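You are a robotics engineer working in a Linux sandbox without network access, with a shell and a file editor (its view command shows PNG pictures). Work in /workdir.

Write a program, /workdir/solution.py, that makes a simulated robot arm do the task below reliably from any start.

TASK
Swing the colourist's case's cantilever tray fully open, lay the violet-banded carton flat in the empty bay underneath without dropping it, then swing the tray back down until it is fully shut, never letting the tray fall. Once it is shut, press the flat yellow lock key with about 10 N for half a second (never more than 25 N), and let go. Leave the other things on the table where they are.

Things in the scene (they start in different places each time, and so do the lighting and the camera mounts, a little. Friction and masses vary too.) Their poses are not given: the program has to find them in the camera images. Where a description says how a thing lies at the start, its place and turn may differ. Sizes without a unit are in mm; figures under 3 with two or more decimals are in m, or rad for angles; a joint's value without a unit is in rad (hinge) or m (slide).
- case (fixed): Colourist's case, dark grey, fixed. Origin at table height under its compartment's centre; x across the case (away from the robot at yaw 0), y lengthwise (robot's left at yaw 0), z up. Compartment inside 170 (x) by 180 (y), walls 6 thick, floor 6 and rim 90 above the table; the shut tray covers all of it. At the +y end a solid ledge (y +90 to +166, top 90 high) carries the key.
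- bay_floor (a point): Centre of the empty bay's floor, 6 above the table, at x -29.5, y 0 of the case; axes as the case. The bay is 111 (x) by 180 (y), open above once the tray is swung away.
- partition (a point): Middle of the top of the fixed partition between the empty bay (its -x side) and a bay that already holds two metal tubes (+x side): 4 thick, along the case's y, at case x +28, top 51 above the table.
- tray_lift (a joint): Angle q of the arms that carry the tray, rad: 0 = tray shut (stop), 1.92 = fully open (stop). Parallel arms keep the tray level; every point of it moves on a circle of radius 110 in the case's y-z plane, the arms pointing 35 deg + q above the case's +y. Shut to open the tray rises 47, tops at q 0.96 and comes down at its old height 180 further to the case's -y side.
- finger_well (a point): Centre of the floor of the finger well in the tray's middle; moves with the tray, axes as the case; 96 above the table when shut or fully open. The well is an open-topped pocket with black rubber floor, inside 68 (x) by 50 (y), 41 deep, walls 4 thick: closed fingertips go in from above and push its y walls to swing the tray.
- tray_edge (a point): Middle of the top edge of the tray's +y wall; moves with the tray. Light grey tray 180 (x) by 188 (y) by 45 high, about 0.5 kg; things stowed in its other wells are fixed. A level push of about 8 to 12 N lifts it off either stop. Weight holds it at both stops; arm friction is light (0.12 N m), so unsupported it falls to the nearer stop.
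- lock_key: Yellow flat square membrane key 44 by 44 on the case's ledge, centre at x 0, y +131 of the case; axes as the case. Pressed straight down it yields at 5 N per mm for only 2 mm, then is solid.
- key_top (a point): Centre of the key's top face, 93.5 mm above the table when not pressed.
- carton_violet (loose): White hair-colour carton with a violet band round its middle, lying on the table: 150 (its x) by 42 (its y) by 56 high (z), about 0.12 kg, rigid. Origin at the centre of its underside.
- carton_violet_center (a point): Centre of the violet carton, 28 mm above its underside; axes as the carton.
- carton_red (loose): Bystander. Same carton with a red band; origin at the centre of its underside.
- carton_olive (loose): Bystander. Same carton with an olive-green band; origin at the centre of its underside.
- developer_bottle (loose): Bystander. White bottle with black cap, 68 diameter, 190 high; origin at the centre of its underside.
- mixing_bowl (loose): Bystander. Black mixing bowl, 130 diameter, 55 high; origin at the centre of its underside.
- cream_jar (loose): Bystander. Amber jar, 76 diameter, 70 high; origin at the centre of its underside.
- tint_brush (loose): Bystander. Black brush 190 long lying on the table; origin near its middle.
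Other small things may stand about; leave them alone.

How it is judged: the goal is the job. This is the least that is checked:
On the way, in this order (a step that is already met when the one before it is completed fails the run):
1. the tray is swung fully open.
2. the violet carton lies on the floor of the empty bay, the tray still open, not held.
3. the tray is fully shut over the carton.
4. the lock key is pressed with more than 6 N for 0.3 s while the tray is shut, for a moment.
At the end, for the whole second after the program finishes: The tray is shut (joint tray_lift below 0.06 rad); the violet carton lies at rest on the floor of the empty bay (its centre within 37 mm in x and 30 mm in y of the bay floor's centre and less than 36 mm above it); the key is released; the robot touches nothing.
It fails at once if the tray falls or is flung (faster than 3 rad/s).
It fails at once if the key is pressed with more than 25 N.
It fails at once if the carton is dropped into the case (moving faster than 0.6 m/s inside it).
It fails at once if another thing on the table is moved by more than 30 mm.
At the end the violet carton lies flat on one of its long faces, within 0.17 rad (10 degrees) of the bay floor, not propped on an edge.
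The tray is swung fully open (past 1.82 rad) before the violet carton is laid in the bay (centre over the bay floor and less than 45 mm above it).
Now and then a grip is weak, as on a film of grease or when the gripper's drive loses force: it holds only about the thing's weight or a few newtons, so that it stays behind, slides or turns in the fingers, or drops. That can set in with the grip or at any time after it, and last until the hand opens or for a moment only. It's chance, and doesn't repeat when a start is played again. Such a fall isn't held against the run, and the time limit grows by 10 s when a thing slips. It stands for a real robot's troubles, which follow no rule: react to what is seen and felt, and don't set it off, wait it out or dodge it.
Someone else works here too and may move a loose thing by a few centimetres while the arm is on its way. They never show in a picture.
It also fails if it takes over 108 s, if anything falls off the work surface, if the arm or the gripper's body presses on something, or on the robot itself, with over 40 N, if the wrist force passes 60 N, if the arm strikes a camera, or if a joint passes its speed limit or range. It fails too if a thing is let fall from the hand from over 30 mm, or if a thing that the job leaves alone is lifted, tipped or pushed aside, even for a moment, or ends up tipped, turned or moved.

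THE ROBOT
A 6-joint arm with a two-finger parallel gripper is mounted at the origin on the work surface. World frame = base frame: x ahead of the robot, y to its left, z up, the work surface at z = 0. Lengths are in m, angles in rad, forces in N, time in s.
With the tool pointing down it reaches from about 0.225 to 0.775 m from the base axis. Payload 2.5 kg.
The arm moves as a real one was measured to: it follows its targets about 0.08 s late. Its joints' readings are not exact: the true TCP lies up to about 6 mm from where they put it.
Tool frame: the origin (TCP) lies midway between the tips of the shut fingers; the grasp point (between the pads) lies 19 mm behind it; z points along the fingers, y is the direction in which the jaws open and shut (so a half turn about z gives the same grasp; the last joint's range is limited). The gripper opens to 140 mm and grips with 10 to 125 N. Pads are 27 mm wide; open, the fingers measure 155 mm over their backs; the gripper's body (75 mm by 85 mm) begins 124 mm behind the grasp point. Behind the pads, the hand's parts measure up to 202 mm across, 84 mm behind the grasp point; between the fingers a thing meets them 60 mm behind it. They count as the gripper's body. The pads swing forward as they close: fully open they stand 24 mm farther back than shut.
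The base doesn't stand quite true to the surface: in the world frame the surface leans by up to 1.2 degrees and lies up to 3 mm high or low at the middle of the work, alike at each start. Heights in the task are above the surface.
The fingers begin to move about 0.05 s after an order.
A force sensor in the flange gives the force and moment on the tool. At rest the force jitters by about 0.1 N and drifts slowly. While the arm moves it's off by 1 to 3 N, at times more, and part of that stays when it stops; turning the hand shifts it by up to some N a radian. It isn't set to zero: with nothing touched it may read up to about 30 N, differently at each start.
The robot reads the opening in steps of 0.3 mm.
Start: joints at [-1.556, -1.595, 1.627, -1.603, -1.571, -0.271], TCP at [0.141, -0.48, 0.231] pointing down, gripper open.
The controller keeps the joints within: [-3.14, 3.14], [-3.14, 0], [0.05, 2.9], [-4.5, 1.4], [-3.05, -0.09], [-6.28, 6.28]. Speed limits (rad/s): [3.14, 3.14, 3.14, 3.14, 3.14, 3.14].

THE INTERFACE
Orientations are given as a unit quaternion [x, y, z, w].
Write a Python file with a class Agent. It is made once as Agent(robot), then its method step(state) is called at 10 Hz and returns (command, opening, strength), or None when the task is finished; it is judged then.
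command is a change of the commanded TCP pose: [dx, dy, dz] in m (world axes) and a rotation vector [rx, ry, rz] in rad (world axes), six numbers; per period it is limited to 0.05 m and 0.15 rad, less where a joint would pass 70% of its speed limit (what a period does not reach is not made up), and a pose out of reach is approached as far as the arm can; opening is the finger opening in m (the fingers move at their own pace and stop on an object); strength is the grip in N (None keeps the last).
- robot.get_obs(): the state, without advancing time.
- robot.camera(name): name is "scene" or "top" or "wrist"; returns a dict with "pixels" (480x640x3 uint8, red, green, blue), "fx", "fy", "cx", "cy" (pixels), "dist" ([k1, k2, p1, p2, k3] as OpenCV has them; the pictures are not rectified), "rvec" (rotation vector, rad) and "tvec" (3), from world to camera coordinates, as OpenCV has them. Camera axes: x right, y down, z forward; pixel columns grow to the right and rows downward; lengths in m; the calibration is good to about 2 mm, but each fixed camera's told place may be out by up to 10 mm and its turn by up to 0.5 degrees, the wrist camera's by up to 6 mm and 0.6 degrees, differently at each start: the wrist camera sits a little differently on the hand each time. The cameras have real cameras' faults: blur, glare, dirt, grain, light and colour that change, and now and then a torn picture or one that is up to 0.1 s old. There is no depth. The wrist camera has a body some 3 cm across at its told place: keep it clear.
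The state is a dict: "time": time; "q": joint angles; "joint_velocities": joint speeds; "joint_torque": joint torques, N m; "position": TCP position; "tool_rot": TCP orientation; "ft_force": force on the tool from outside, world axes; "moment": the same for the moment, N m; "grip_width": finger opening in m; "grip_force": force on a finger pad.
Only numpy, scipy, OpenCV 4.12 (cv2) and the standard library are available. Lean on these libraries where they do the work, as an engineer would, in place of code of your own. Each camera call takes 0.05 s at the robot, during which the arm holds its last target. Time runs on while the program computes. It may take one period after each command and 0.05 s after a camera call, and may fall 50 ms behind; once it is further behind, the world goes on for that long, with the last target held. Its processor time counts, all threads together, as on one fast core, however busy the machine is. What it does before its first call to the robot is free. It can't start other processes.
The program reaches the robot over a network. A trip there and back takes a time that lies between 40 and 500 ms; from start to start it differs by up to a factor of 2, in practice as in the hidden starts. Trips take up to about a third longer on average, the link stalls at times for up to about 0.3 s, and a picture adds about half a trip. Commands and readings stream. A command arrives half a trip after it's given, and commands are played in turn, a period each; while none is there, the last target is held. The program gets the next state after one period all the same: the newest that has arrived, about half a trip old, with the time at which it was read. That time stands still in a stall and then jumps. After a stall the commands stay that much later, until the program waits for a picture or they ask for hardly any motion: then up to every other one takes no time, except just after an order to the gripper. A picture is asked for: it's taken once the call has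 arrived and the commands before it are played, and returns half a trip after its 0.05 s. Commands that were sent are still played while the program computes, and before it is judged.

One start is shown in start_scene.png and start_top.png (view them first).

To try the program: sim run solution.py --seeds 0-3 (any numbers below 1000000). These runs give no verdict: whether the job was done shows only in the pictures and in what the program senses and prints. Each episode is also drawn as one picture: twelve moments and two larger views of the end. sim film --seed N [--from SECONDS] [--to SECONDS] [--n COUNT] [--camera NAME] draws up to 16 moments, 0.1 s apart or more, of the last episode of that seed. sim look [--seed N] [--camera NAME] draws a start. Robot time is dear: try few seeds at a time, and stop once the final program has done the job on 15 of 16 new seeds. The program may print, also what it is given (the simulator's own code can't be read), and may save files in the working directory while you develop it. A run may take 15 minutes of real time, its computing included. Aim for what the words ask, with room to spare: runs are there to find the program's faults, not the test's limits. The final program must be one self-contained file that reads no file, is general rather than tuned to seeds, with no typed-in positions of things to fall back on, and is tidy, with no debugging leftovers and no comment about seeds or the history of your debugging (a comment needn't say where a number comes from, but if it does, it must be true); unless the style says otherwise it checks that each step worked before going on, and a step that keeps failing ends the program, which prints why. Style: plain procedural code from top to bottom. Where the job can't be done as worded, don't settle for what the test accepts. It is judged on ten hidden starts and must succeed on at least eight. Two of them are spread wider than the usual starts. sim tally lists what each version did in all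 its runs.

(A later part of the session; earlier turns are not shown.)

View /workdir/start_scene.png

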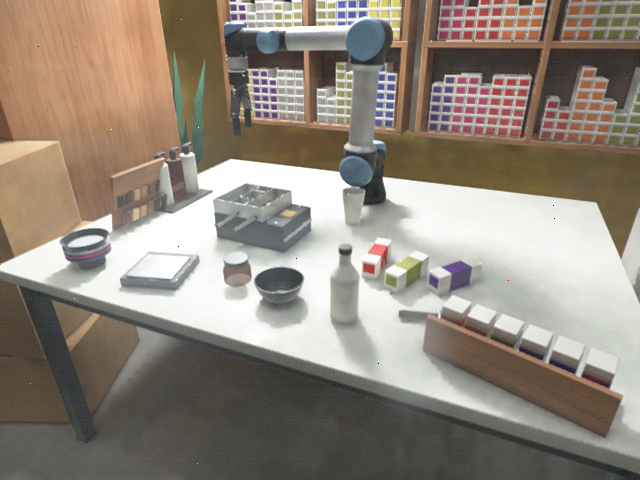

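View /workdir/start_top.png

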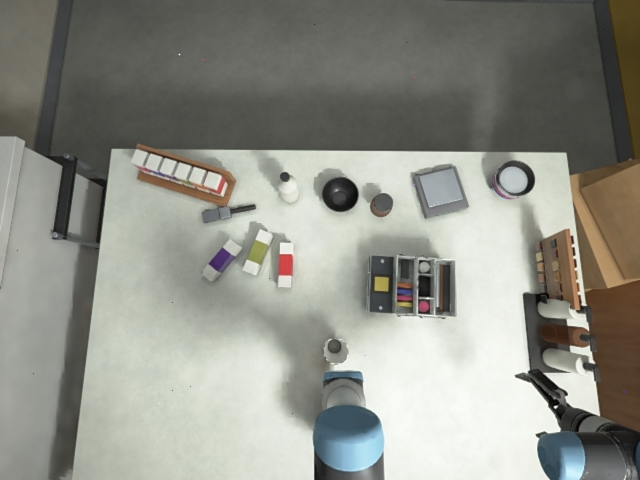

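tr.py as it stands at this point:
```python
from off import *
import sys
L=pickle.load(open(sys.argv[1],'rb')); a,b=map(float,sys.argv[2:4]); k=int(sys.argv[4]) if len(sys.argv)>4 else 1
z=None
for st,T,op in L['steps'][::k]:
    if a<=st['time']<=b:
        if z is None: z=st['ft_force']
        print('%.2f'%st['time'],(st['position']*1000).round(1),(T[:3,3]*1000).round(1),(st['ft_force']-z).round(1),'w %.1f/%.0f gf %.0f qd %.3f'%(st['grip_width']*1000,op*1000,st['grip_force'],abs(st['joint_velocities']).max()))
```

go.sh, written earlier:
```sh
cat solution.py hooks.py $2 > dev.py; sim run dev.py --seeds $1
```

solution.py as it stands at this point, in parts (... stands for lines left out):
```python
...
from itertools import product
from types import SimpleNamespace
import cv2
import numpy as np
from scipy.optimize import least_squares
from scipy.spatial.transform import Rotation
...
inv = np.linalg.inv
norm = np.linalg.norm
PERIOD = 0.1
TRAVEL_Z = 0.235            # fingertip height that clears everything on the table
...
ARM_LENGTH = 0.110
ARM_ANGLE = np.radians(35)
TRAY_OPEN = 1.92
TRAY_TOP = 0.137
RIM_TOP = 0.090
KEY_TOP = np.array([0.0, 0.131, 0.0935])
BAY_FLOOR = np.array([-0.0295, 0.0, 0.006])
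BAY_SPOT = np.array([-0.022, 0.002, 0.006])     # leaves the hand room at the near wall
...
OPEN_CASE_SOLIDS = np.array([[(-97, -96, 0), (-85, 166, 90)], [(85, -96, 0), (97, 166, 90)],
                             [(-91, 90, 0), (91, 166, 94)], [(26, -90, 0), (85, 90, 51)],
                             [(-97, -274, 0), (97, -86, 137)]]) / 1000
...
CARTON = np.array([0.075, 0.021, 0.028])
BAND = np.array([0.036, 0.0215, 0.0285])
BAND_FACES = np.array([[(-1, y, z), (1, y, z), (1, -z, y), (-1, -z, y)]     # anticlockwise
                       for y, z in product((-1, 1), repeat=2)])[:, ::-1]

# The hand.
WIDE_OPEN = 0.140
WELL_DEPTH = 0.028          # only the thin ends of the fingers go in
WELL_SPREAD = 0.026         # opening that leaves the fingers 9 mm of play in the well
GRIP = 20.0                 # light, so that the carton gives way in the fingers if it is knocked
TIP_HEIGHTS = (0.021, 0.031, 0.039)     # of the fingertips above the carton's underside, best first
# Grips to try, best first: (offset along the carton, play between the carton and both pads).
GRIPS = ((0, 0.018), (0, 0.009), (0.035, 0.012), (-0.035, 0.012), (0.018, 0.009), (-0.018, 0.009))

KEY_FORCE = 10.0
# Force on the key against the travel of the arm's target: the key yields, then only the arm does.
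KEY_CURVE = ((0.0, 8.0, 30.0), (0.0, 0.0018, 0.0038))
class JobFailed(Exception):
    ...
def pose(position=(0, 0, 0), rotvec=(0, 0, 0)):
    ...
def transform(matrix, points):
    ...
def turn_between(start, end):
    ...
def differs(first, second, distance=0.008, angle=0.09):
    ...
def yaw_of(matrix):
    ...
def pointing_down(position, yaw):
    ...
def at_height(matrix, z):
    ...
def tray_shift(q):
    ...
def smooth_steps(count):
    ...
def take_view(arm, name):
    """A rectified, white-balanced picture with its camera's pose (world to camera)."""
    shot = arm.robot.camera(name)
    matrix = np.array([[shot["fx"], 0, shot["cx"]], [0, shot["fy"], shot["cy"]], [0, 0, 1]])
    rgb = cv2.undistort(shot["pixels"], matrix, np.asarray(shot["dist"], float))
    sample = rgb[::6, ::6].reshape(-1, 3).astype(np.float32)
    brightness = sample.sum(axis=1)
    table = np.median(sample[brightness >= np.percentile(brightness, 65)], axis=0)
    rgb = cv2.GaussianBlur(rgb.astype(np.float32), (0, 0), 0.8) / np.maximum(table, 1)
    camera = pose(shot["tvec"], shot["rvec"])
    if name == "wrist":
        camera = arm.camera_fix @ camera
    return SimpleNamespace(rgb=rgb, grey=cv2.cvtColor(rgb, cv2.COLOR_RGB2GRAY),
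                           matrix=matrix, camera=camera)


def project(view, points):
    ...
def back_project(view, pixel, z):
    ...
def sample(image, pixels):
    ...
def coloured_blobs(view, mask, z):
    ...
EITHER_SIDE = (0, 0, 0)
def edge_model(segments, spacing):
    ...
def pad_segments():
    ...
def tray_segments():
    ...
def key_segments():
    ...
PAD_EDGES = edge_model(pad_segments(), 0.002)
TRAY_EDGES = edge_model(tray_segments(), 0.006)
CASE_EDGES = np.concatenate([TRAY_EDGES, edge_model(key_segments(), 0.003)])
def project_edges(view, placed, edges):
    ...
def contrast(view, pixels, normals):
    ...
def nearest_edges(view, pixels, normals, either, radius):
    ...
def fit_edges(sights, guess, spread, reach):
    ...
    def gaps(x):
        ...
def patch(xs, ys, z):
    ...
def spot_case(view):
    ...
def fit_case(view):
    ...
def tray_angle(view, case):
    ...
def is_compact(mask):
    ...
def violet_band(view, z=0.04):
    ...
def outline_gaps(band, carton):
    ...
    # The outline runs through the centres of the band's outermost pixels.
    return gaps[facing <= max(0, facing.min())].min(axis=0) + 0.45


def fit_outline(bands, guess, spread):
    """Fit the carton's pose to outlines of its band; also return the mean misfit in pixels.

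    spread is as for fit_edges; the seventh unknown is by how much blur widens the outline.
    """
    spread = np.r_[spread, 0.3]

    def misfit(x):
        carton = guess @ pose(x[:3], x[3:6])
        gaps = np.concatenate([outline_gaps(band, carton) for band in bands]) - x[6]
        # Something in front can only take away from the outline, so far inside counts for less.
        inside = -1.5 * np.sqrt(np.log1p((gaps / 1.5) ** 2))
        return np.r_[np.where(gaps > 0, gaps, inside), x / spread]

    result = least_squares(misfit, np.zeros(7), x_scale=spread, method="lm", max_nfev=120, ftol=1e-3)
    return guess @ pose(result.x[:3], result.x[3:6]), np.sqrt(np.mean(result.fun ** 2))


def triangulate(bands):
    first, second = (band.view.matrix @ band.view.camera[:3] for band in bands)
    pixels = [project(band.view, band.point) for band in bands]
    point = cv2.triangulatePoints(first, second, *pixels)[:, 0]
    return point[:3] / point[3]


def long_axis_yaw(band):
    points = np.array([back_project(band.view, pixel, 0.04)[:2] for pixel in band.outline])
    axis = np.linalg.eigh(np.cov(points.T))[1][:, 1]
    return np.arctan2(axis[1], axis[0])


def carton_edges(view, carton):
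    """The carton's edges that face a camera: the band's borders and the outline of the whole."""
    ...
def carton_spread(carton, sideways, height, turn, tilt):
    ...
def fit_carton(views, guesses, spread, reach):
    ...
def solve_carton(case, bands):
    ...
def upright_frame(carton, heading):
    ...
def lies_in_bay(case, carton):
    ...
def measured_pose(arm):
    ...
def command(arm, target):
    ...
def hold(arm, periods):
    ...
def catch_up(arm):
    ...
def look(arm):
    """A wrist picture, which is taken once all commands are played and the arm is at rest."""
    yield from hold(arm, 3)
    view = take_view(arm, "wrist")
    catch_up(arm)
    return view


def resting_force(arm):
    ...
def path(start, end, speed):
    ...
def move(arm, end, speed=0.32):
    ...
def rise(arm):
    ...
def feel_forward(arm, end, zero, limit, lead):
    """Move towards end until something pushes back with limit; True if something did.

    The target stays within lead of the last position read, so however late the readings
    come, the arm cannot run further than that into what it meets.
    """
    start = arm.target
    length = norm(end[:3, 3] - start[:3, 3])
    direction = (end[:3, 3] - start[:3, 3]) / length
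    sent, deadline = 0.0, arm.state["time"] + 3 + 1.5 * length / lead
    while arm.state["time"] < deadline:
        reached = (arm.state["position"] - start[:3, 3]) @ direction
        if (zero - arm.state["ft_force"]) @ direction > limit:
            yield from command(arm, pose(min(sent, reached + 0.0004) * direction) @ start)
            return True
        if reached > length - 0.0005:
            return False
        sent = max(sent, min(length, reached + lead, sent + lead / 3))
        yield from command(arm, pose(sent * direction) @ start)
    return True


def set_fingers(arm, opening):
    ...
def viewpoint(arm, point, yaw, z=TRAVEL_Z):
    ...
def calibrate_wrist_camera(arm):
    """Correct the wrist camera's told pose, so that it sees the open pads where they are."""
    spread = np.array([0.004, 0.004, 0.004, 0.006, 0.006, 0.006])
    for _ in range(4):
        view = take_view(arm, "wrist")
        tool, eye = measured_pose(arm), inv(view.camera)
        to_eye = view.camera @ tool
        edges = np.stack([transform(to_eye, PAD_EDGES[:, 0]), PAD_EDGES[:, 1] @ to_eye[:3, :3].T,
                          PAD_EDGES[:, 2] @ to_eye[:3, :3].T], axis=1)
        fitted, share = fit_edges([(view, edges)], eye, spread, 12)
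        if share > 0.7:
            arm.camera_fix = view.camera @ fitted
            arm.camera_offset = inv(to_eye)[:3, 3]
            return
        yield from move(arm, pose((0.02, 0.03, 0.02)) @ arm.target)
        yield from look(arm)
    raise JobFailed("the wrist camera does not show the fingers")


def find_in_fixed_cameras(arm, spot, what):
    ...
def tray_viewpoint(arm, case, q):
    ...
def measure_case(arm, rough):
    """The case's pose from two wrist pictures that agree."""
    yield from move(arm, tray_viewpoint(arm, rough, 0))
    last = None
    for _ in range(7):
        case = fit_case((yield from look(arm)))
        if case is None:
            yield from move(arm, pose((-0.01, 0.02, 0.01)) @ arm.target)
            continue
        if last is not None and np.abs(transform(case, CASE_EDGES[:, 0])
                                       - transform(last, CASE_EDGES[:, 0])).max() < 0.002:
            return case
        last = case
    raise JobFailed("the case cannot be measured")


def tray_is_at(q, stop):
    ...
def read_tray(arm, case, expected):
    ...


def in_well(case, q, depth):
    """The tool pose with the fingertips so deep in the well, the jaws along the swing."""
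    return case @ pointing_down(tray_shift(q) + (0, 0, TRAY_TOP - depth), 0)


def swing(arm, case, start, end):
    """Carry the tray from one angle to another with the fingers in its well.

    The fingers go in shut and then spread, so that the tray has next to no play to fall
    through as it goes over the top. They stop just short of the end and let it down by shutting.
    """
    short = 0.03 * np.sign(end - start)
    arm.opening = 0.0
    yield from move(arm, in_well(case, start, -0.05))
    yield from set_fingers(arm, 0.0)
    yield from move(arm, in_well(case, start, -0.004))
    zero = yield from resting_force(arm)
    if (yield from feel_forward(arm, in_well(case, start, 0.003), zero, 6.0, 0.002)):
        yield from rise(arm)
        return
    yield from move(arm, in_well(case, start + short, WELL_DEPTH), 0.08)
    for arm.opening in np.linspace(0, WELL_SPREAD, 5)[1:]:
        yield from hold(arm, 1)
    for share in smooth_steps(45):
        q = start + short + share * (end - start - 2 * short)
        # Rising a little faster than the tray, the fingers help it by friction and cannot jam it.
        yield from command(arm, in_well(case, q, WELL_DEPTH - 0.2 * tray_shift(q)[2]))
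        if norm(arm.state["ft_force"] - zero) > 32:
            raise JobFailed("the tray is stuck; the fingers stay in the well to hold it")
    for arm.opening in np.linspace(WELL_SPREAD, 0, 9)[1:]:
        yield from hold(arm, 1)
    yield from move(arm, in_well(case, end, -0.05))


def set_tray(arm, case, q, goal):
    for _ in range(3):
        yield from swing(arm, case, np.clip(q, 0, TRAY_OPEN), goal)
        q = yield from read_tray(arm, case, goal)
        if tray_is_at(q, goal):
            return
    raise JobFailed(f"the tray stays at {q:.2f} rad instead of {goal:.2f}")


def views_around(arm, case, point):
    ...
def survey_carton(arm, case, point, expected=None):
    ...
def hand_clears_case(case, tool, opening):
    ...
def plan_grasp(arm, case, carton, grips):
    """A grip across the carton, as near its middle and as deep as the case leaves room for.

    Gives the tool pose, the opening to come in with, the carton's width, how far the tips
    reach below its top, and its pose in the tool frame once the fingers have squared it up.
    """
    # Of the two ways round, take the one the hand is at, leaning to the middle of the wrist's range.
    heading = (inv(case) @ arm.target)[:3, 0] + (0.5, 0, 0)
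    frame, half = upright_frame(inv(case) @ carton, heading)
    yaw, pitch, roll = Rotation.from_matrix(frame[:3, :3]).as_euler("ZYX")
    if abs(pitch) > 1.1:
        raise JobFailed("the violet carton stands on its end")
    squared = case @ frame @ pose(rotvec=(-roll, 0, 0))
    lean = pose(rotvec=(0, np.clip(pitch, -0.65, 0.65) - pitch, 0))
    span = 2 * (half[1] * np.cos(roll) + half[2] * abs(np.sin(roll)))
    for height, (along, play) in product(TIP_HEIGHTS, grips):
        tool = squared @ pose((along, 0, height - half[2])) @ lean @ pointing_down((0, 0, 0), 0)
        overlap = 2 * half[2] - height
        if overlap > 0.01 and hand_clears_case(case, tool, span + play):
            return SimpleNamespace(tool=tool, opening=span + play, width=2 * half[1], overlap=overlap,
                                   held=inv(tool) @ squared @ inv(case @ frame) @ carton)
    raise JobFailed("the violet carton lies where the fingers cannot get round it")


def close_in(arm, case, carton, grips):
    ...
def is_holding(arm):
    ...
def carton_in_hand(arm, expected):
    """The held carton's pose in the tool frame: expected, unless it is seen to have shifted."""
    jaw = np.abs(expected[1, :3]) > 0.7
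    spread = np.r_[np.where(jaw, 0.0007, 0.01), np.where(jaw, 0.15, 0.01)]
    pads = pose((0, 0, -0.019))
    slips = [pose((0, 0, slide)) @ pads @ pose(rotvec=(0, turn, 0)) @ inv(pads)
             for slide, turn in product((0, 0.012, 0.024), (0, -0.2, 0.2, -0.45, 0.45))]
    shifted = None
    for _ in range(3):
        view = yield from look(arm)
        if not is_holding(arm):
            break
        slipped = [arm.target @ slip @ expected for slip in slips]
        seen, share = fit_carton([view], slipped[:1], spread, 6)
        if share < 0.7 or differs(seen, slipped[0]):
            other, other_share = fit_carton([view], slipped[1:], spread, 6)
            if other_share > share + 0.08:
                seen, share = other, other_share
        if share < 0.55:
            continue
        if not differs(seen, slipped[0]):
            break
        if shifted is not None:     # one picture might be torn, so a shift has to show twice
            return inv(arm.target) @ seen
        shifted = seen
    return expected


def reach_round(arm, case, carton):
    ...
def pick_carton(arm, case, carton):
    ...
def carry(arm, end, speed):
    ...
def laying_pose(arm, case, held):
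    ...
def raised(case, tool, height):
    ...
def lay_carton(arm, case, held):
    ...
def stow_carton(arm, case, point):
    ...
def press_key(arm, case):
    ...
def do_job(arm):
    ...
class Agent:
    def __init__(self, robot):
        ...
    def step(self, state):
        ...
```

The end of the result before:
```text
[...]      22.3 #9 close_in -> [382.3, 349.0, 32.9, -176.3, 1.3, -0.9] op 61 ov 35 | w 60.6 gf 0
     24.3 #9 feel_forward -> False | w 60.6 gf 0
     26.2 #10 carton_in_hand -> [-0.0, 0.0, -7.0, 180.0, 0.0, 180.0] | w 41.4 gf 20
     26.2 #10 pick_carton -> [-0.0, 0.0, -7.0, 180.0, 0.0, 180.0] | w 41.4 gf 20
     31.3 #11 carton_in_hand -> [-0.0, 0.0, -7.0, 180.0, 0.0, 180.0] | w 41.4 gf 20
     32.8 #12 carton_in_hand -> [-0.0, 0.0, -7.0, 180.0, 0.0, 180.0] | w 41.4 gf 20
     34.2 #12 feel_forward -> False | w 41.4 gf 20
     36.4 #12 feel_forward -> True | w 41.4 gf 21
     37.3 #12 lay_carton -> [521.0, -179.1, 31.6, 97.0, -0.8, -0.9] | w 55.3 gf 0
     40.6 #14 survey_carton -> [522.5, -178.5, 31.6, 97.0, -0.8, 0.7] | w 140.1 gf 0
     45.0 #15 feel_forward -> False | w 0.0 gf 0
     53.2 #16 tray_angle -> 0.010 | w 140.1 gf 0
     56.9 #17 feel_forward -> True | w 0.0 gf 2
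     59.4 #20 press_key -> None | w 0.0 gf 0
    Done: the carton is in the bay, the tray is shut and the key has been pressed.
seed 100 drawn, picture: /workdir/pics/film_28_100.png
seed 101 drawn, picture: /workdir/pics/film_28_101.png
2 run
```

```bash
cd /workdir; python3 - <<'E'
s=open('solution.py').read()
def rep(a,b):
    global s
    assert s.count(a)==1,(a,s.count(a)); s=s.replace(a,b)
def block(a,b,new):
    global s
    i=s.index(a); j=s.index(b,i); s=s[:i]+new+s[j:]
rep("WELL_SPREAD = 0.026         # opening that leaves the fingers 9 mm of play in the well\n",
"""# Openings by which the fingers spread in the well until 9 mm of play are left, ever more gently.
WELL_SPREAD = np.array([0, 7, 13, 17, 19.5, 21.5, 23, 24, 25, 26]) / 1000
""")
block("def swing(","def set_tray",'''def swing(arm, case, start, end):
    """Carry the tray from one angle to another with the fingers in its well.

    The fingers go in shut and then spread, so that the tray has next to no play to fall
    through as it goes over the top. If they miss the well, the tray is left as it is.
    """
    arm.opening = 0.0
    yield from move(arm, in_well(case, start, -0.05))
    yield from set_fingers(arm, 0.0)
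    yield from move(arm, in_well(case, start, -0.004))
    zero = yield from resting_force(arm)
    if (yield from feel_forward(arm, in_well(case, start, 0.003), zero, 6.0, 0.002)):
        yield from rise(arm)
        return
    yield from move(arm, in_well(case, start, WELL_DEPTH), 0.08)
    for opening in WELL_SPREAD[1:]:
        arm.opening = opening
        yield from hold(arm, 1)
    for share in smooth_steps(45):
        q = start + share * (end - start)
        # Rising a little faster than the tray, the fingers help it by friction instead of jamming it.
        yield from command(arm, in_well(case, q, WELL_DEPTH - 0.2 * tray_shift(q)[2]))
        if norm(arm.state["ft_force"] - zero) > 32:
            raise JobFailed("the tray is stuck; the fingers stay in the well to hold it")
    for opening in WELL_SPREAD[-2::-1]:
        arm.opening = opening
        yield from hold(arm, 1)
    yield from move(arm, in_well(case, end, -0.05))


''')
rep('''    sample = rgb[::6, ::6].reshape(-1, 3).astype(np.float32)
    brightness = sample.sum(axis=1)
    table = np.median(sample[''','''    colours = rgb[::6, ::6].reshape(-1, 3).astype(np.float32)
    brightness = colours.sum(axis=1)
    table = np.median(colours[''')
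rep("    yaw, pitch, roll = Rotation","    _, pitch, roll = Rotation")
rep('''        view = take_view(arm, "wrist")
        tool, eye''','''        view = yield from look(arm)
        tool, eye''')
rep("        yield from look(arm)\n    raise JobFailed(\"the wrist","    raise JobFailed(\"the wrist")
rep("until something pushes back with limit; True if something did.","until something pushes back with limit; True if the way was blocked.")
rep('''    spread is as for fit_edges; the''','''    spread is as for fit_edges; the''')
rep('''def long_axis_yaw(band):
''','''def long_axis_yaw(band):
    """The direction in which the band's outline is longest."""
''')
rep('''def triangulate(bands):
''','''def triangulate(bands):
    """The place of the band's middle from its place in two views."""
''')
rep('''def set_tray(arm, case, q, goal):
''','''def set_tray(arm, case, q, goal):
    """Swing the tray from angle q until it is seen to be at the stop goal."""
''')
open('solution.py','w').write(s)
E
sed -n 343,640p solution.py; bash go.sh 102 2>&1 | grep -v -e lies_in > o.txt; cat o.txt; f=$(grep -o 'data/r.*pkl' o.txt); t=$(grep feel_f o.txt | tail -2 | head -1 | awk '{print $1}'); python3 tr.py $f $t $(python3 -c "print($t+7)") 2 | cut -c1-110;  t=$(grep feel_f o.txt | tail -1 | awk '{print $1}'); python3 tr.py $f $(python3 -c "print($t-.6,$t+3.3)") | cut -c1-110
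```

```text
    outline = contour[:: max(1, len(contour) // 60), 0].astype(float)
    return SimpleNamespace(view=view, outline=outline, point=point)


def outline_gaps(band, carton):
    """Pixels by which the seen outline lies outside (+) or inside (-) the band's visible faces."""
    faces = project(band.view, transform(carton, BAND_FACES * BAND))
    sides = faces[:, [1, 2, 3, 0]] - faces
    normals = sides[..., ::-1] * (-1, 1) / (norm(sides, axis=2, keepdims=True) + 1e-9)
    gaps = np.max(normals @ band.outline.T - np.sum(faces * normals, axis=2)[..., None], axis=1)
    facing = np.sum(normals[:, 0] * sides[:, 1], axis=1)
    # The outline runs through the centres of the band's outermost pixels.
    return gaps[facing <= max(0, facing.min())].min(axis=0) + 0.45


def fit_outline(bands, guess, spread):
    """Fit the carton's pose to outlines of its band; also return the mean misfit in pixels.

    spread is as for fit_edges; the seventh unknown is by how much blur widens the outline.
    """
    spread = np.r_[spread, 0.3]

    def misfit(x):
        carton = guess @ pose(x[:3], x[3:6])
        gaps = np.concatenate([outline_gaps(band, carton) for band in bands]) - x[6]
        # Something in front can only take away from the outline, so far inside counts for less.
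        inside = -1.5 * np.sqrt(np.log1p((gaps / 1.5) ** 2))
        return np.r_[np.where(gaps > 0, gaps, inside), x / spread]

    result = least_squares(misfit, np.zeros(7), x_scale=spread, method="lm", max_nfev=120, ftol=1e-3)
    return guess @ pose(result.x[:3], result.x[3:6]), np.sqrt(np.mean(result.fun ** 2))


def triangulate(bands):
    """The place of the band's middle from its place in two views."""
    first, second = (band.view.matrix @ band.view.camera[:3] for band in bands)
    pixels = [project(band.view, band.point) for band in bands]
    point = cv2.triangulatePoints(first, second, *pixels)[:, 0]
    return point[:3] / point[3]


def long_axis_yaw(band):
    """The direction in which the band's outline is longest."""
    points = np.array([back_project(band.view, pixel, 0.04)[:2] for pixel in band.outline])
    axis = np.linalg.eigh(np.cov(points.T))[1][:, 1]
    return np.arctan2(axis[1], axis[0])


def carton_edges(view, carton):
    """The carton's edges that face a camera: the band's borders and the outline of the whole."""
    eye = transform(inv(view.camera @ carton), np.zeros(3))
    along, segments = np.array([1, 0, 0]), []
    length, band = 1000 * CARTON[0], 1000 * BAND[0]
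    outwards = np.array([(0, 1, 0), (0, 0, 1), (0, -1, 0), (0, 0, -1)])
    facing = [out @ eye > np.abs(out) @ CARTON + 0.004 for out in outwards]
    for face, s in product(np.flatnonzero(facing), (-1, 1)):
        side = outwards[(face + s) % 4]
        middle, half = 1000 * CARTON * outwards[face], 1000 * CARTON * side
        segments.append((middle + s * band * along - 0.85 * half,
                         middle + s * band * along + 0.85 * half, s * along))
        if s * eye[0] < CARTON[0] + 0.004:
            segments.append((middle + s * length * along - 0.8 * half,
                             middle + s * length * along + 0.8 * half, EITHER_SIDE))
        if not facing[(face + s) % 4]:
            segments.append((middle + half - (length - 3) * along,
                             middle + half + (length - 3) * along, EITHER_SIDE))
    return edge_model(segments, 0.003)


def carton_spread(carton, sideways, height, turn, tilt):
    """Uncertainties of a carton's place and turn, put in the order of its own axes."""
    vertical = np.arange(3) == np.argmax(np.abs(carton[2, :3]))
    return np.r_[np.where(vertical, height, sideways), np.where(vertical, turn, tilt)]


def fit_carton(views, guesses, spread, reach):
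    """The best edge fit of the carton from any of several guesses, and its share of edges found."""
    fits = [fit_edges([(view, carton_edges(view, guess)) for view in views], guess, spread, reach)
            for guess in guesses]
    return max(fits, key=lambda fit: fit[1])


def solve_carton(case, bands):
    """The carton's pose from two views, however it lies, and the share of its edges found."""
    views, centre = [band.view for band in bands], triangulate(bands)
    level = case.copy()
    level[:3, 3] = centre
    heading = long_axis_yaw(bands[0]) - yaw_of(case)
    fits = []
    for pitch, slack in ((0, 0.015), (0.45, 0.3), (-0.45, 0.3), (np.pi / 2, 0.3)):
        for roll in (0, np.pi / 2):
            guesses = [level @ pose(rotvec=Rotation.from_euler("ZYX", (yaw, pitch, roll)).as_rotvec())
                       for yaw in (heading, heading + np.pi / 2)]
            spread = carton_spread(guesses[0], 0.02, 0.02, 0.4, slack)
            rough, _ = min((fit_outline(bands, guess, spread) for guess in guesses),
                           key=lambda fit: fit[1])
            carton, share = fit_carton(views, [rough], spread, 1)
            # Lying level is by far the likeliest, so anything else has to fit clearly better.
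            fits.append((share - 0.1 * (pitch != 0), carton, share))
        if max(fit[0] for fit in fits) > 0.8:
            break
    return max(fits, key=lambda fit: fit[0])[1:]


def upright_frame(carton, heading):
    """The carton's pose with z on its upper long face and x towards heading, and its half sizes."""
    along = carton[:3, 0] * (1 if carton[:3, 0] @ heading >= 0 else -1)
    face = 1 + np.argmax(np.abs(carton[2, 1:3]))
    up = carton[:3, face] * (1 if carton[2, face] >= 0 else -1)
    frame = carton.copy()
    frame[:3, :3] = np.column_stack([along, np.cross(up, along), up])
    return frame, CARTON[[0, 3 - face, face]]


def lies_in_bay(case, carton):
    frame, half = upright_frame(inv(case) @ carton, np.array([0, 1, 0]))
    x, y, z = frame[:3, 3] - BAY_FLOOR
    return abs(x) < 0.042 and abs(y) < 0.03 and z < half[2] + 0.012 and frame[2, 2] > np.cos(0.15)


# ---------------------------------------------------------------- moving

def measured_pose(arm):
    return pose(arm.state["position"], Rotation.from_quat(arm.state["tool_rot"]).as_rotvec())


def command(arm, target):
    """Send one period's command."""
    change = np.r_[target[:3, 3] - arm.target[:3, 3], turn_between(arm.target, target)]
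    arm.target = target
    yield change, arm.opening, GRIP


def hold(arm, periods):
    for _ in range(periods):
        yield from command(arm, arm.target)


def catch_up(arm):
    """Fresh readings after a picture. Motion that the controller cut short is not made up."""
    arm.state = arm.robot.get_obs()
    actual = measured_pose(arm)
    if differs(actual, arm.target, 0.003, 0.02):
        arm.target = actual


def look(arm):
    """A wrist picture, which is taken once all commands are played and the arm is at rest."""
    yield from hold(arm, 3)
    view = take_view(arm, "wrist")
    catch_up(arm)
    return view


def resting_force(arm):
    """The force reading with all commands played; asking for a picture waits for just that."""
    yield from hold(arm, 3)
    arm.robot.camera("wrist")
    catch_up(arm)
    return arm.state["ft_force"]


def path(start, end, speed):
    """Poses, one a period, along a straight line with the given top speed."""
    shift, turn = end[:3, 3] - start[:3, 3], turn_between(start, end)
    seconds = max(np.pi / 2 * norm(shift) / speed, np.pi / 2 * norm(turn) / 1.2,
                  2.2 * np.sqrt(norm(shift)), 0.2)
    for share in smooth_steps(int(np.ceil(seconds / PERIOD))):
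        step = pose(rotvec=share * turn) @ start
        step[:3, 3] = start[:3, 3] + share * shift
        yield step


def move(arm, end, speed=0.32):
    for step in path(arm.target, end, speed):
        yield from command(arm, step)


def rise(arm):
    if arm.target[2, 3] < TRAVEL_Z - 0.01:
        yield from move(arm, at_height(arm.target, TRAVEL_Z))


def feel_forward(arm, end, zero, limit, lead):
    """Move towards end until something pushes back with limit; True if the way was blocked.

    The target stays within lead of the last position read, so however late the readings
    come, the arm cannot run further than that into what it meets.
    """
    start = arm.target
    length = norm(end[:3, 3] - start[:3, 3])
    direction = (end[:3, 3] - start[:3, 3]) / length
    sent, deadline = 0.0, arm.state["time"] + 3 + 1.5 * length / lead
    while arm.state["time"] < deadline:
        reached = (arm.state["position"] - start[:3, 3]) @ direction
        if (zero - arm.state["ft_force"]) @ direction > limit:
            yield from command(arm, pose(min(sent, reached + 0.0004) * direction) @ start)
            return True
        if reached > length - 0.0005:
            return False
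        sent = max(sent, min(length, reached + lead, sent + lead / 3))
        yield from command(arm, pose(sent * direction) @ start)
    return True


def set_fingers(arm, opening):
    """Order an opening and wait until the fingers have it, or have stopped on something."""
    arm.opening = opening
    for _ in range(20):
        before = arm.state
        yield from hold(arm, 1)
        now = arm.state
        stopped = now["time"] > before["time"] and abs(now["grip_width"] - before["grip_width"]) < 0.0005
        if abs(now["grip_width"] - opening) < 0.002 or (opening == 0 and stopped and now["grip_force"] > 3):
            return


def viewpoint(arm, point, yaw, z=TRAVEL_Z):
    """The tool pose at height z that has the wrist camera straight above a point."""
    tool = pointing_down((point[0], point[1], z), yaw)
    tool[:2, 3] -= (tool[:3, :3] @ arm.camera_offset)[:2]
    radius = norm(tool[:2, 3])
    tool[:2, 3] *= np.clip(radius, 0.28, 0.74) / radius
    return tool


# ---------------------------------------------------------------- the steps

def calibrate_wrist_camera(arm):
    """Correct the wrist camera's told pose, so that it sees the open pads where they are."""
    spread = np.array([0.004, 0.004, 0.004, 0.006, 0.006, 0.006])
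    for _ in range(4):
        view = yield from look(arm)
        tool, eye = measured_pose(arm), inv(view.camera)
        to_eye = view.camera @ tool
        edges = np.stack([transform(to_eye, PAD_EDGES[:, 0]), PAD_EDGES[:, 1] @ to_eye[:3, :3].T,
                          PAD_EDGES[:, 2] @ to_eye[:3, :3].T], axis=1)
        fitted, share = fit_edges([(view, edges)], eye, spread, 12)
        if share > 0.7:
            arm.camera_fix = view.camera @ fitted
            arm.camera_offset = inv(to_eye)[:3, 3]
            return
        yield from move(arm, pose((0.02, 0.03, 0.02)) @ arm.target)
    raise JobFailed("the wrist camera does not show the fingers")


def find_in_fixed_cameras(arm, spot, what):
    for name in ("top", "top", "scene", "top"):
        found = spot(take_view(arm, name))
        if found is not None:
            return found
    raise JobFailed(f"the {what} is not to be seen")


def tray_viewpoint(arm, case, q):
    return viewpoint(arm, transform(case, tray_shift(q) + (-0.015, 0.015, 0)), yaw_of(case))


def measure_case(arm, rough):
    """The case's pose from two wrist pictures that agree."""
    yield from move(arm, tray_viewpoint(arm, rough, 0))
    last = None
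    for _ in range(7):
        case = fit_case((yield from look(arm)))
        if case is None:
            yield from move(arm, pose((-0.01, 0.02, 0.01)) @ arm.target)
            continue
        if last is not None and np.abs(transform(case, CASE_EDGES[:, 0])
                                       - transform(last, CASE_EDGES[:, 0])).max() < 0.002:
            return case
        last = case
    raise JobFailed("the case cannot be measured")


def tray_is_at(q, stop):
    return q > TRAY_OPEN - 0.08 if stop == TRAY_OPEN else q < 0.05


def read_tray(arm, case, expected):
    """The tray's angle, seen from above the place where it is expected."""
    arm.opening = WIDE_OPEN
    yield from move(arm, tray_viewpoint(arm, case, expected))
    for _ in range(3):
        q = tray_angle((yield from look(arm)), case)
        if q is not None and tray_is_at(q, expected):
            break
    if q is None:
        raise JobFailed("the tray is not to be seen")
    return q


def in_well(case, q, depth):
    """The tool pose with the fingertips so deep in the well, the jaws along the swing."""
    return case @ pointing_down(tray_shift(q) + (0, 0, TRAY_TOP - depth), 0)


def swing(arm, case, start, end):
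    """Carry the tray from one angle to another with the fingers in its well.
seed 102: ran (65.68 s, 1.18 s of it while the program computed)
  peaks (forces smoothed over 0.04 s; joint_speed as a share of its limit): {'wrist_N': 17.75, 'joint_speed': 0.5}; upsets: ['carton_violet was moved 26 mm at 20.4 s']
  printed:
    data/r56505.pkl
      4.9 #4 measure_case -> [569.4, -34.2, 0.6, -3.1, -1.3, 1.1] | w 140.1 gf 0
      8.0 #5 feel_forward -> False | w 0.0 gf 0
     16.8 #6 tray_angle -> 1.970 | w 140.1 gf 0
     24.1 #10 survey_carton -> [419.6, 336.1, 33.9, 145.2, 0.0, -1.9] | w 140.1 gf 0
     26.7 #11 close_in -> [418.3, 334.5, 32.9, 145.1, 0.0, -1.6] op 60 ov 35 | w 60.3 gf 0
     28.8 #11 feel_forward -> False | w 60.3 gf 0
     30.7 #12 carton_in_hand -> [0.0, 0.0, -7.0, 180.0, 0.0, 180.0] | w 41.4 gf 21
     30.7 #12 pick_carton -> [0.0, 0.0, -7.0, 180.0, 0.0, 180.0] | w 41.4 gf 21
     35.4 #13 carton_in_hand -> [0.0, 0.0, -7.0, 180.0, 0.0, 180.0] | w 41.4 gf 21
     36.9 #14 carton_in_hand -> [0.0, 0.0, -7.0, 180.0, 0.0, 180.0] | w 41.4 gf 21
     38.3 #14 feel_forward -> False | w 41.4 gf 21
     40.7 #14 feel_forward -> True | w 41.4 gf 22
     41.6 #14 lay_carton -> [546.7, -31.6, 34.1, 86.9, -1.1, -1.3] | w 55.3 gf 0
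     44.9 #16 survey_carton -> [548.9, -31.5, 35.4, 87.4, -0.2, -0.7] | w 140.1 gf 0
     49.4 #17 feel_forward -> False | w 0.0 gf 0
     58.1 #18 tray_angle -> -0.000 | w 140.1 gf 0
     62.0 #19 feel_forward -> True | w 0.0 gf 3
     64.0 #21 press_key -> None | w 0.0 gf 0
    Done: the carton is in the bay, the tray is shut and the key has been pressed.
seed 102 drawn, picture: /workdir/pics/film_29_102.png
1 run
49.57 [ 556.7 -216.5  130.7] [ 557.  -216.2  114.7] [0. 0. 0.] w 0.0/0 gf 0 qd 0.040
49.77 [ 556.9 -216.5  121.8] [ 557.2 -216.1  106.1] [-0.   0.5 -0.1] w 0.0/0 gf 0 qd 0.175
49.97 [ 557.  -216.1  108.6] [ 557.2 -216.1  106.1] [-0.4  0.8 -0.7] w 0.0/13 gf 0 qd 0.091
50.17 [ 557.2 -216.1  106.1] [ 557.2 -216.1  106.1] [-0.2  0.2 -0.1] w 12.0/20 gf 0 qd 0.002
50.37 [ 557.2 -216.1  106.1] [ 557.2 -216.1  106.1] [-0.   0.3 -0. ] w 19.2/23 gf 0 qd 0.001
50.57 [ 557.2 -216.1  106.1] [ 557.2 -216.1  106.1] [-0.1  0.3 -0.1] w 22.8/25 gf 0 qd 0.001
50.77 [ 557.2 -216.1  106.1] [ 557.2 -215.9  106.3] [-0.1  0.4  0. ] w 25.0/26 gf 0 qd 0.001
50.97 [ 557.2 -216.1  106.1] [ 557.2 -214.8  108.4] [-0.1 -0.1  0.3] w 26.1/26 gf 0 qd 0.004
51.17 [ 557.2 -215.4  107.3] [ 557.3 -212.4  112.3] [-0.2 -0.5  0.3] w 26.1/26 gf 0 qd 0.025
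51.37 [ 557.2 -213.7  110.3] [ 557.3 -208.7  117.9] [-0.2 -2.9 -2.1] w 25.9/26 gf 1 qd 0.039
51.57 [ 557.1 -211.1  115. ] [ 557.5 -203.4  124.8] [ 0.7 -3.6 -3.2] w 25.9/26 gf 2 qd 0.066
51.77 [ 557.3 -206.5  121.4] [ 557.7 -196.5  132.5] [-0.2 -4.3 -3.1] w 25.9/26 gf 2 qd 0.081
51.97 [ 557.4 -200.4  128.8] [ 557.9 -187.9  140.5] [-0.2 -4.4 -3.8] w 25.9/26 gf 2 qd 0.088
52.17 [ 557.7 -192.5  136.8] [ 558.3 -177.6  148.2] [ 0.4 -3.1 -3.1] w 25.9/26 gf 2 qd 0.090
52.37 [ 558.1 -182.9  144.6] [ 558.8 -165.6  154.9] [-0.8 -2.5 -2.4] w 25.9/26 gf 2 qd 0.084
52.57 [ 558.5 -171.6  151.8] [ 559.4 -152.3  160. ] [-1.  -3.3 -2.8] w 25.9/26 gf 1 qd 0.094
52.77 [ 559.1 -158.9  157.8] [ 560.1 -138.1  163.2] [-0.3 -2.7 -2.6] w 25.9/26 gf 1 qd 0.106
52.97 [ 559.9 -145.1  162. ] [ 560.9 -123.4  164.1] [ 1.6 -2.1 -0.5] w 25.9/26 gf 1 qd 0.116
53.17 [ 560.7 -130.5  164. ] [ 561.7 -108.9  162.6] [ 1.4 -1.6  0.6] w 25.9/26 gf 1 qd 0.122
53.37 [ 561.4 -115.7  163.6] [562.5 -94.9 158.9] [-0.5 -2.1 -0.3] w 25.9/26 gf 1 qd 0.122
53.57 [ 562.2 -101.3  160.9] [563.3 -82.  153.4] [ 0.1 -1.   0.1] w 25.9/26 gf 0 qd 0.118
53.77 [563.  -87.9 156.1] [564.1 -70.6 146.6] [-0.8  0.8  0.6] w 26.1/26 gf 0 qd 0.110
53.97 [563.8 -75.7 149.9] [564.8 -60.9 139. ] [-0.9 -0.1 -0.8] w 26.1/26 gf 0 qd 0.099
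54.17 [564.6 -64.9 142.6] [565.4 -52.8 131.4] [-0.6  1.8  1.1] w 25.9/26 gf 1 qd 0.100
54.37 [565.3 -55.9 135. ] [565.9 -46.5 124.2] [0.8 3.6 0.8] w 25.9/26 gf 2 qd 0.101
54.57 [565.9 -48.8 127.6] [566.3 -41.8 118.1] [1.2 4.3 0.5] w 25.9/26 gf 2 qd 0.092
54.77 [566.4 -43.3 120.9] [566.6 -38.6 113.4] [2.1 5.4 0.7] w 25.9/26 gf 2 qd 0.078
54.97 [566.4 -39.9 115.5] [566.7 -36.8 110.5] [-0.7 -0.6  0.2] w 26.1/26 gf 0 qd 0.058
55.17 [566.6 -37.5 111.7] [566.8 -36.1 109.5] [-1.3  0.4 -0.4] w 26.1/26 gf 0 qd 0.035
55.37 [566.8 -36.3 109.8] [566.8 -36.1 109.5] [-0.9 -0.5  0.2] w 26.1/24 gf 0 qd 0.010
55.57 [566.8 -36.2 109.5] [566.8 -36.1 109.5] [-0.4  0.  -0.1] w 24.2/22 gf 0 qd 0.001
55.77 [566.8 -36.2 109.5] [566.8 -36.1 109.5] [-0.1 -0.3  0. ] w 21.7/17 gf 0 qd 0.001
55.97 [566.8 -36.2 109.5] [566.8 -36.1 109.5] [-0.2 -0.   0.3] w 17.2/7 gf 0 qd 0.001
56.17 [566.8 -36.2 109.5] [566.7 -36.2 113.4] [-0.2 -0.1  0.1] w 8.1/0 gf 0 qd 0.001
56.37 [566.7 -36.2 110.2] [566.1 -36.7 139.8] [-0.7  0.6 -0.1] w 0.0/0 gf 0 qd 0.066
61.42 [574.1  94.9  97.9] [574.1  94.9  96.7] [0. 0. 0.] w 0.0/0 gf 0 qd 0.012
61.52 [574.1  94.9  97.5] [574.1  94.9  96.3] [-0.3 -0.  -0.2] w 0.0/0 gf 0 qd 0.010
61.62 [574.1  94.9  97.1] [574.1  94.9  95.9] [0.3 0.1 0. ] w 0.0/0 gf 0 qd 0.010
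61.72 [574.1  94.9  96.7] [574.1  94.9  95.5] [-0.  -0.3  1.1] w 0.0/0 gf 1 qd 0.010
61.82 [574.2  94.9  96.4] [574.1  94.9  95.2] [-1.2 -0.3  2.5] w 0.0/0 gf 2 qd 0.009
61.92 [574.2  94.9  96.1] [574.1  94.9  95.7] [-1.5 -0.1  3.7] w 0.0/0 gf 2 qd 0.008
62.02 [574.2  94.9  95.8] [574.1  94.9  95.7] [-2.6 -0.1  5.1] w 0.0/0 gf 3 qd 0.008
62.12 [574.2  94.9  95.8] [574.1  94.9  95.7] [-2.8 -0.2  5.9] w 0.0/0 gf 3 qd 0.006
62.22 [574.2  94.9  96. ] [574.1  94.9  95.7] [-2.3 -0.1  4.4] w 0.0/0 gf 2 qd 0.004
62.32 [574.2  94.9  96.1] [574.1  94.9  94.7] [-1.8 -0.5  4.3] w 0.0/0 gf 2 qd 0.001
62.64 [574.2  94.9  96.1] [574.1  94.9  94.7] [-2.1 -0.4  4.5] w 0.0/0 gf 2 qd 0.001
62.74 [574.2  94.9  95.9] [574.1  94.9  94.7] [-3.1 -0.1  5.7] w 0.0/0 gf 3 qd 0.017
62.84 [574.2  94.9  95.3] [574.1  94.9  94.7] [-4.4  0.2  8.4] w 0.0/0 gf 4 qd 0.007
62.94 [574.2  94.9  95.3] [574.1  94.9  94.7] [-4.7 -0.1  8.1] w 0.0/0 gf 4 qd 0.001
63.27 [574.2  94.9  95.3] [574.1  94.9  99.3] [-4.6  0.1  8.5] w 0.0/0 gf 4 qd 0.001
63.37 [574.2  94.9  95.3] [574.1  94.9 112. ] [-4.5  0.1  8.5] w 0.0/0 gf 4 qd 0.002
63.47 [574.1  94.9  96.1] [574.1  94.9 130.4] [-2.3 -0.1  3.7] w 0.0/0 gf 2 qd 0.072
63.57 [573.8  94.9 101.1] [574.1  94.9 150.8] [-0.5  0.5 -1.9] w 0.0/0 gf 0 qd 0.251
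63.67 [573.9  94.9 113.9] [574.1  94.9 169.2] [ 0.9 -0.2 -2.5] w 0.0/0 gf 0 qd 0.410
63.77 [574.1  94.9 132.1] [574.1  94.9 182. ] [-0.9  1.6 -2. ] w 0.0/0 gf 0 qd 0.491
63.87 [574.3  94.9 152.1] [574.1  94.9 186.5] [-1.6 -1.2 -1.2] w 0.0/0 gf 0 qd 0.476
63.97 [574.4  94.9 169.8] [574.1  94.9 186.5] [-0.9  0.4 -0.7] w 0.0/0 gf 0 qd 0.367
64.07 [574.5  94.9 181.7] [574.1  94.9 186.5] [-0.3  0.1  0.6] w 0.0/0 gf 0 qd 0.186
64.17 [574.3  94.9 186.2] [574.1  94.9 186.5] [-0.4  0.3 -0.1] w 0.0/0 gf 0 qd 0.045
64.27 [574.2  94.9 186.6] [574.1  94.9 186.5] [-0.8 -0.4 -0.5] w 0.0/0 gf 0 qd 0.005
```

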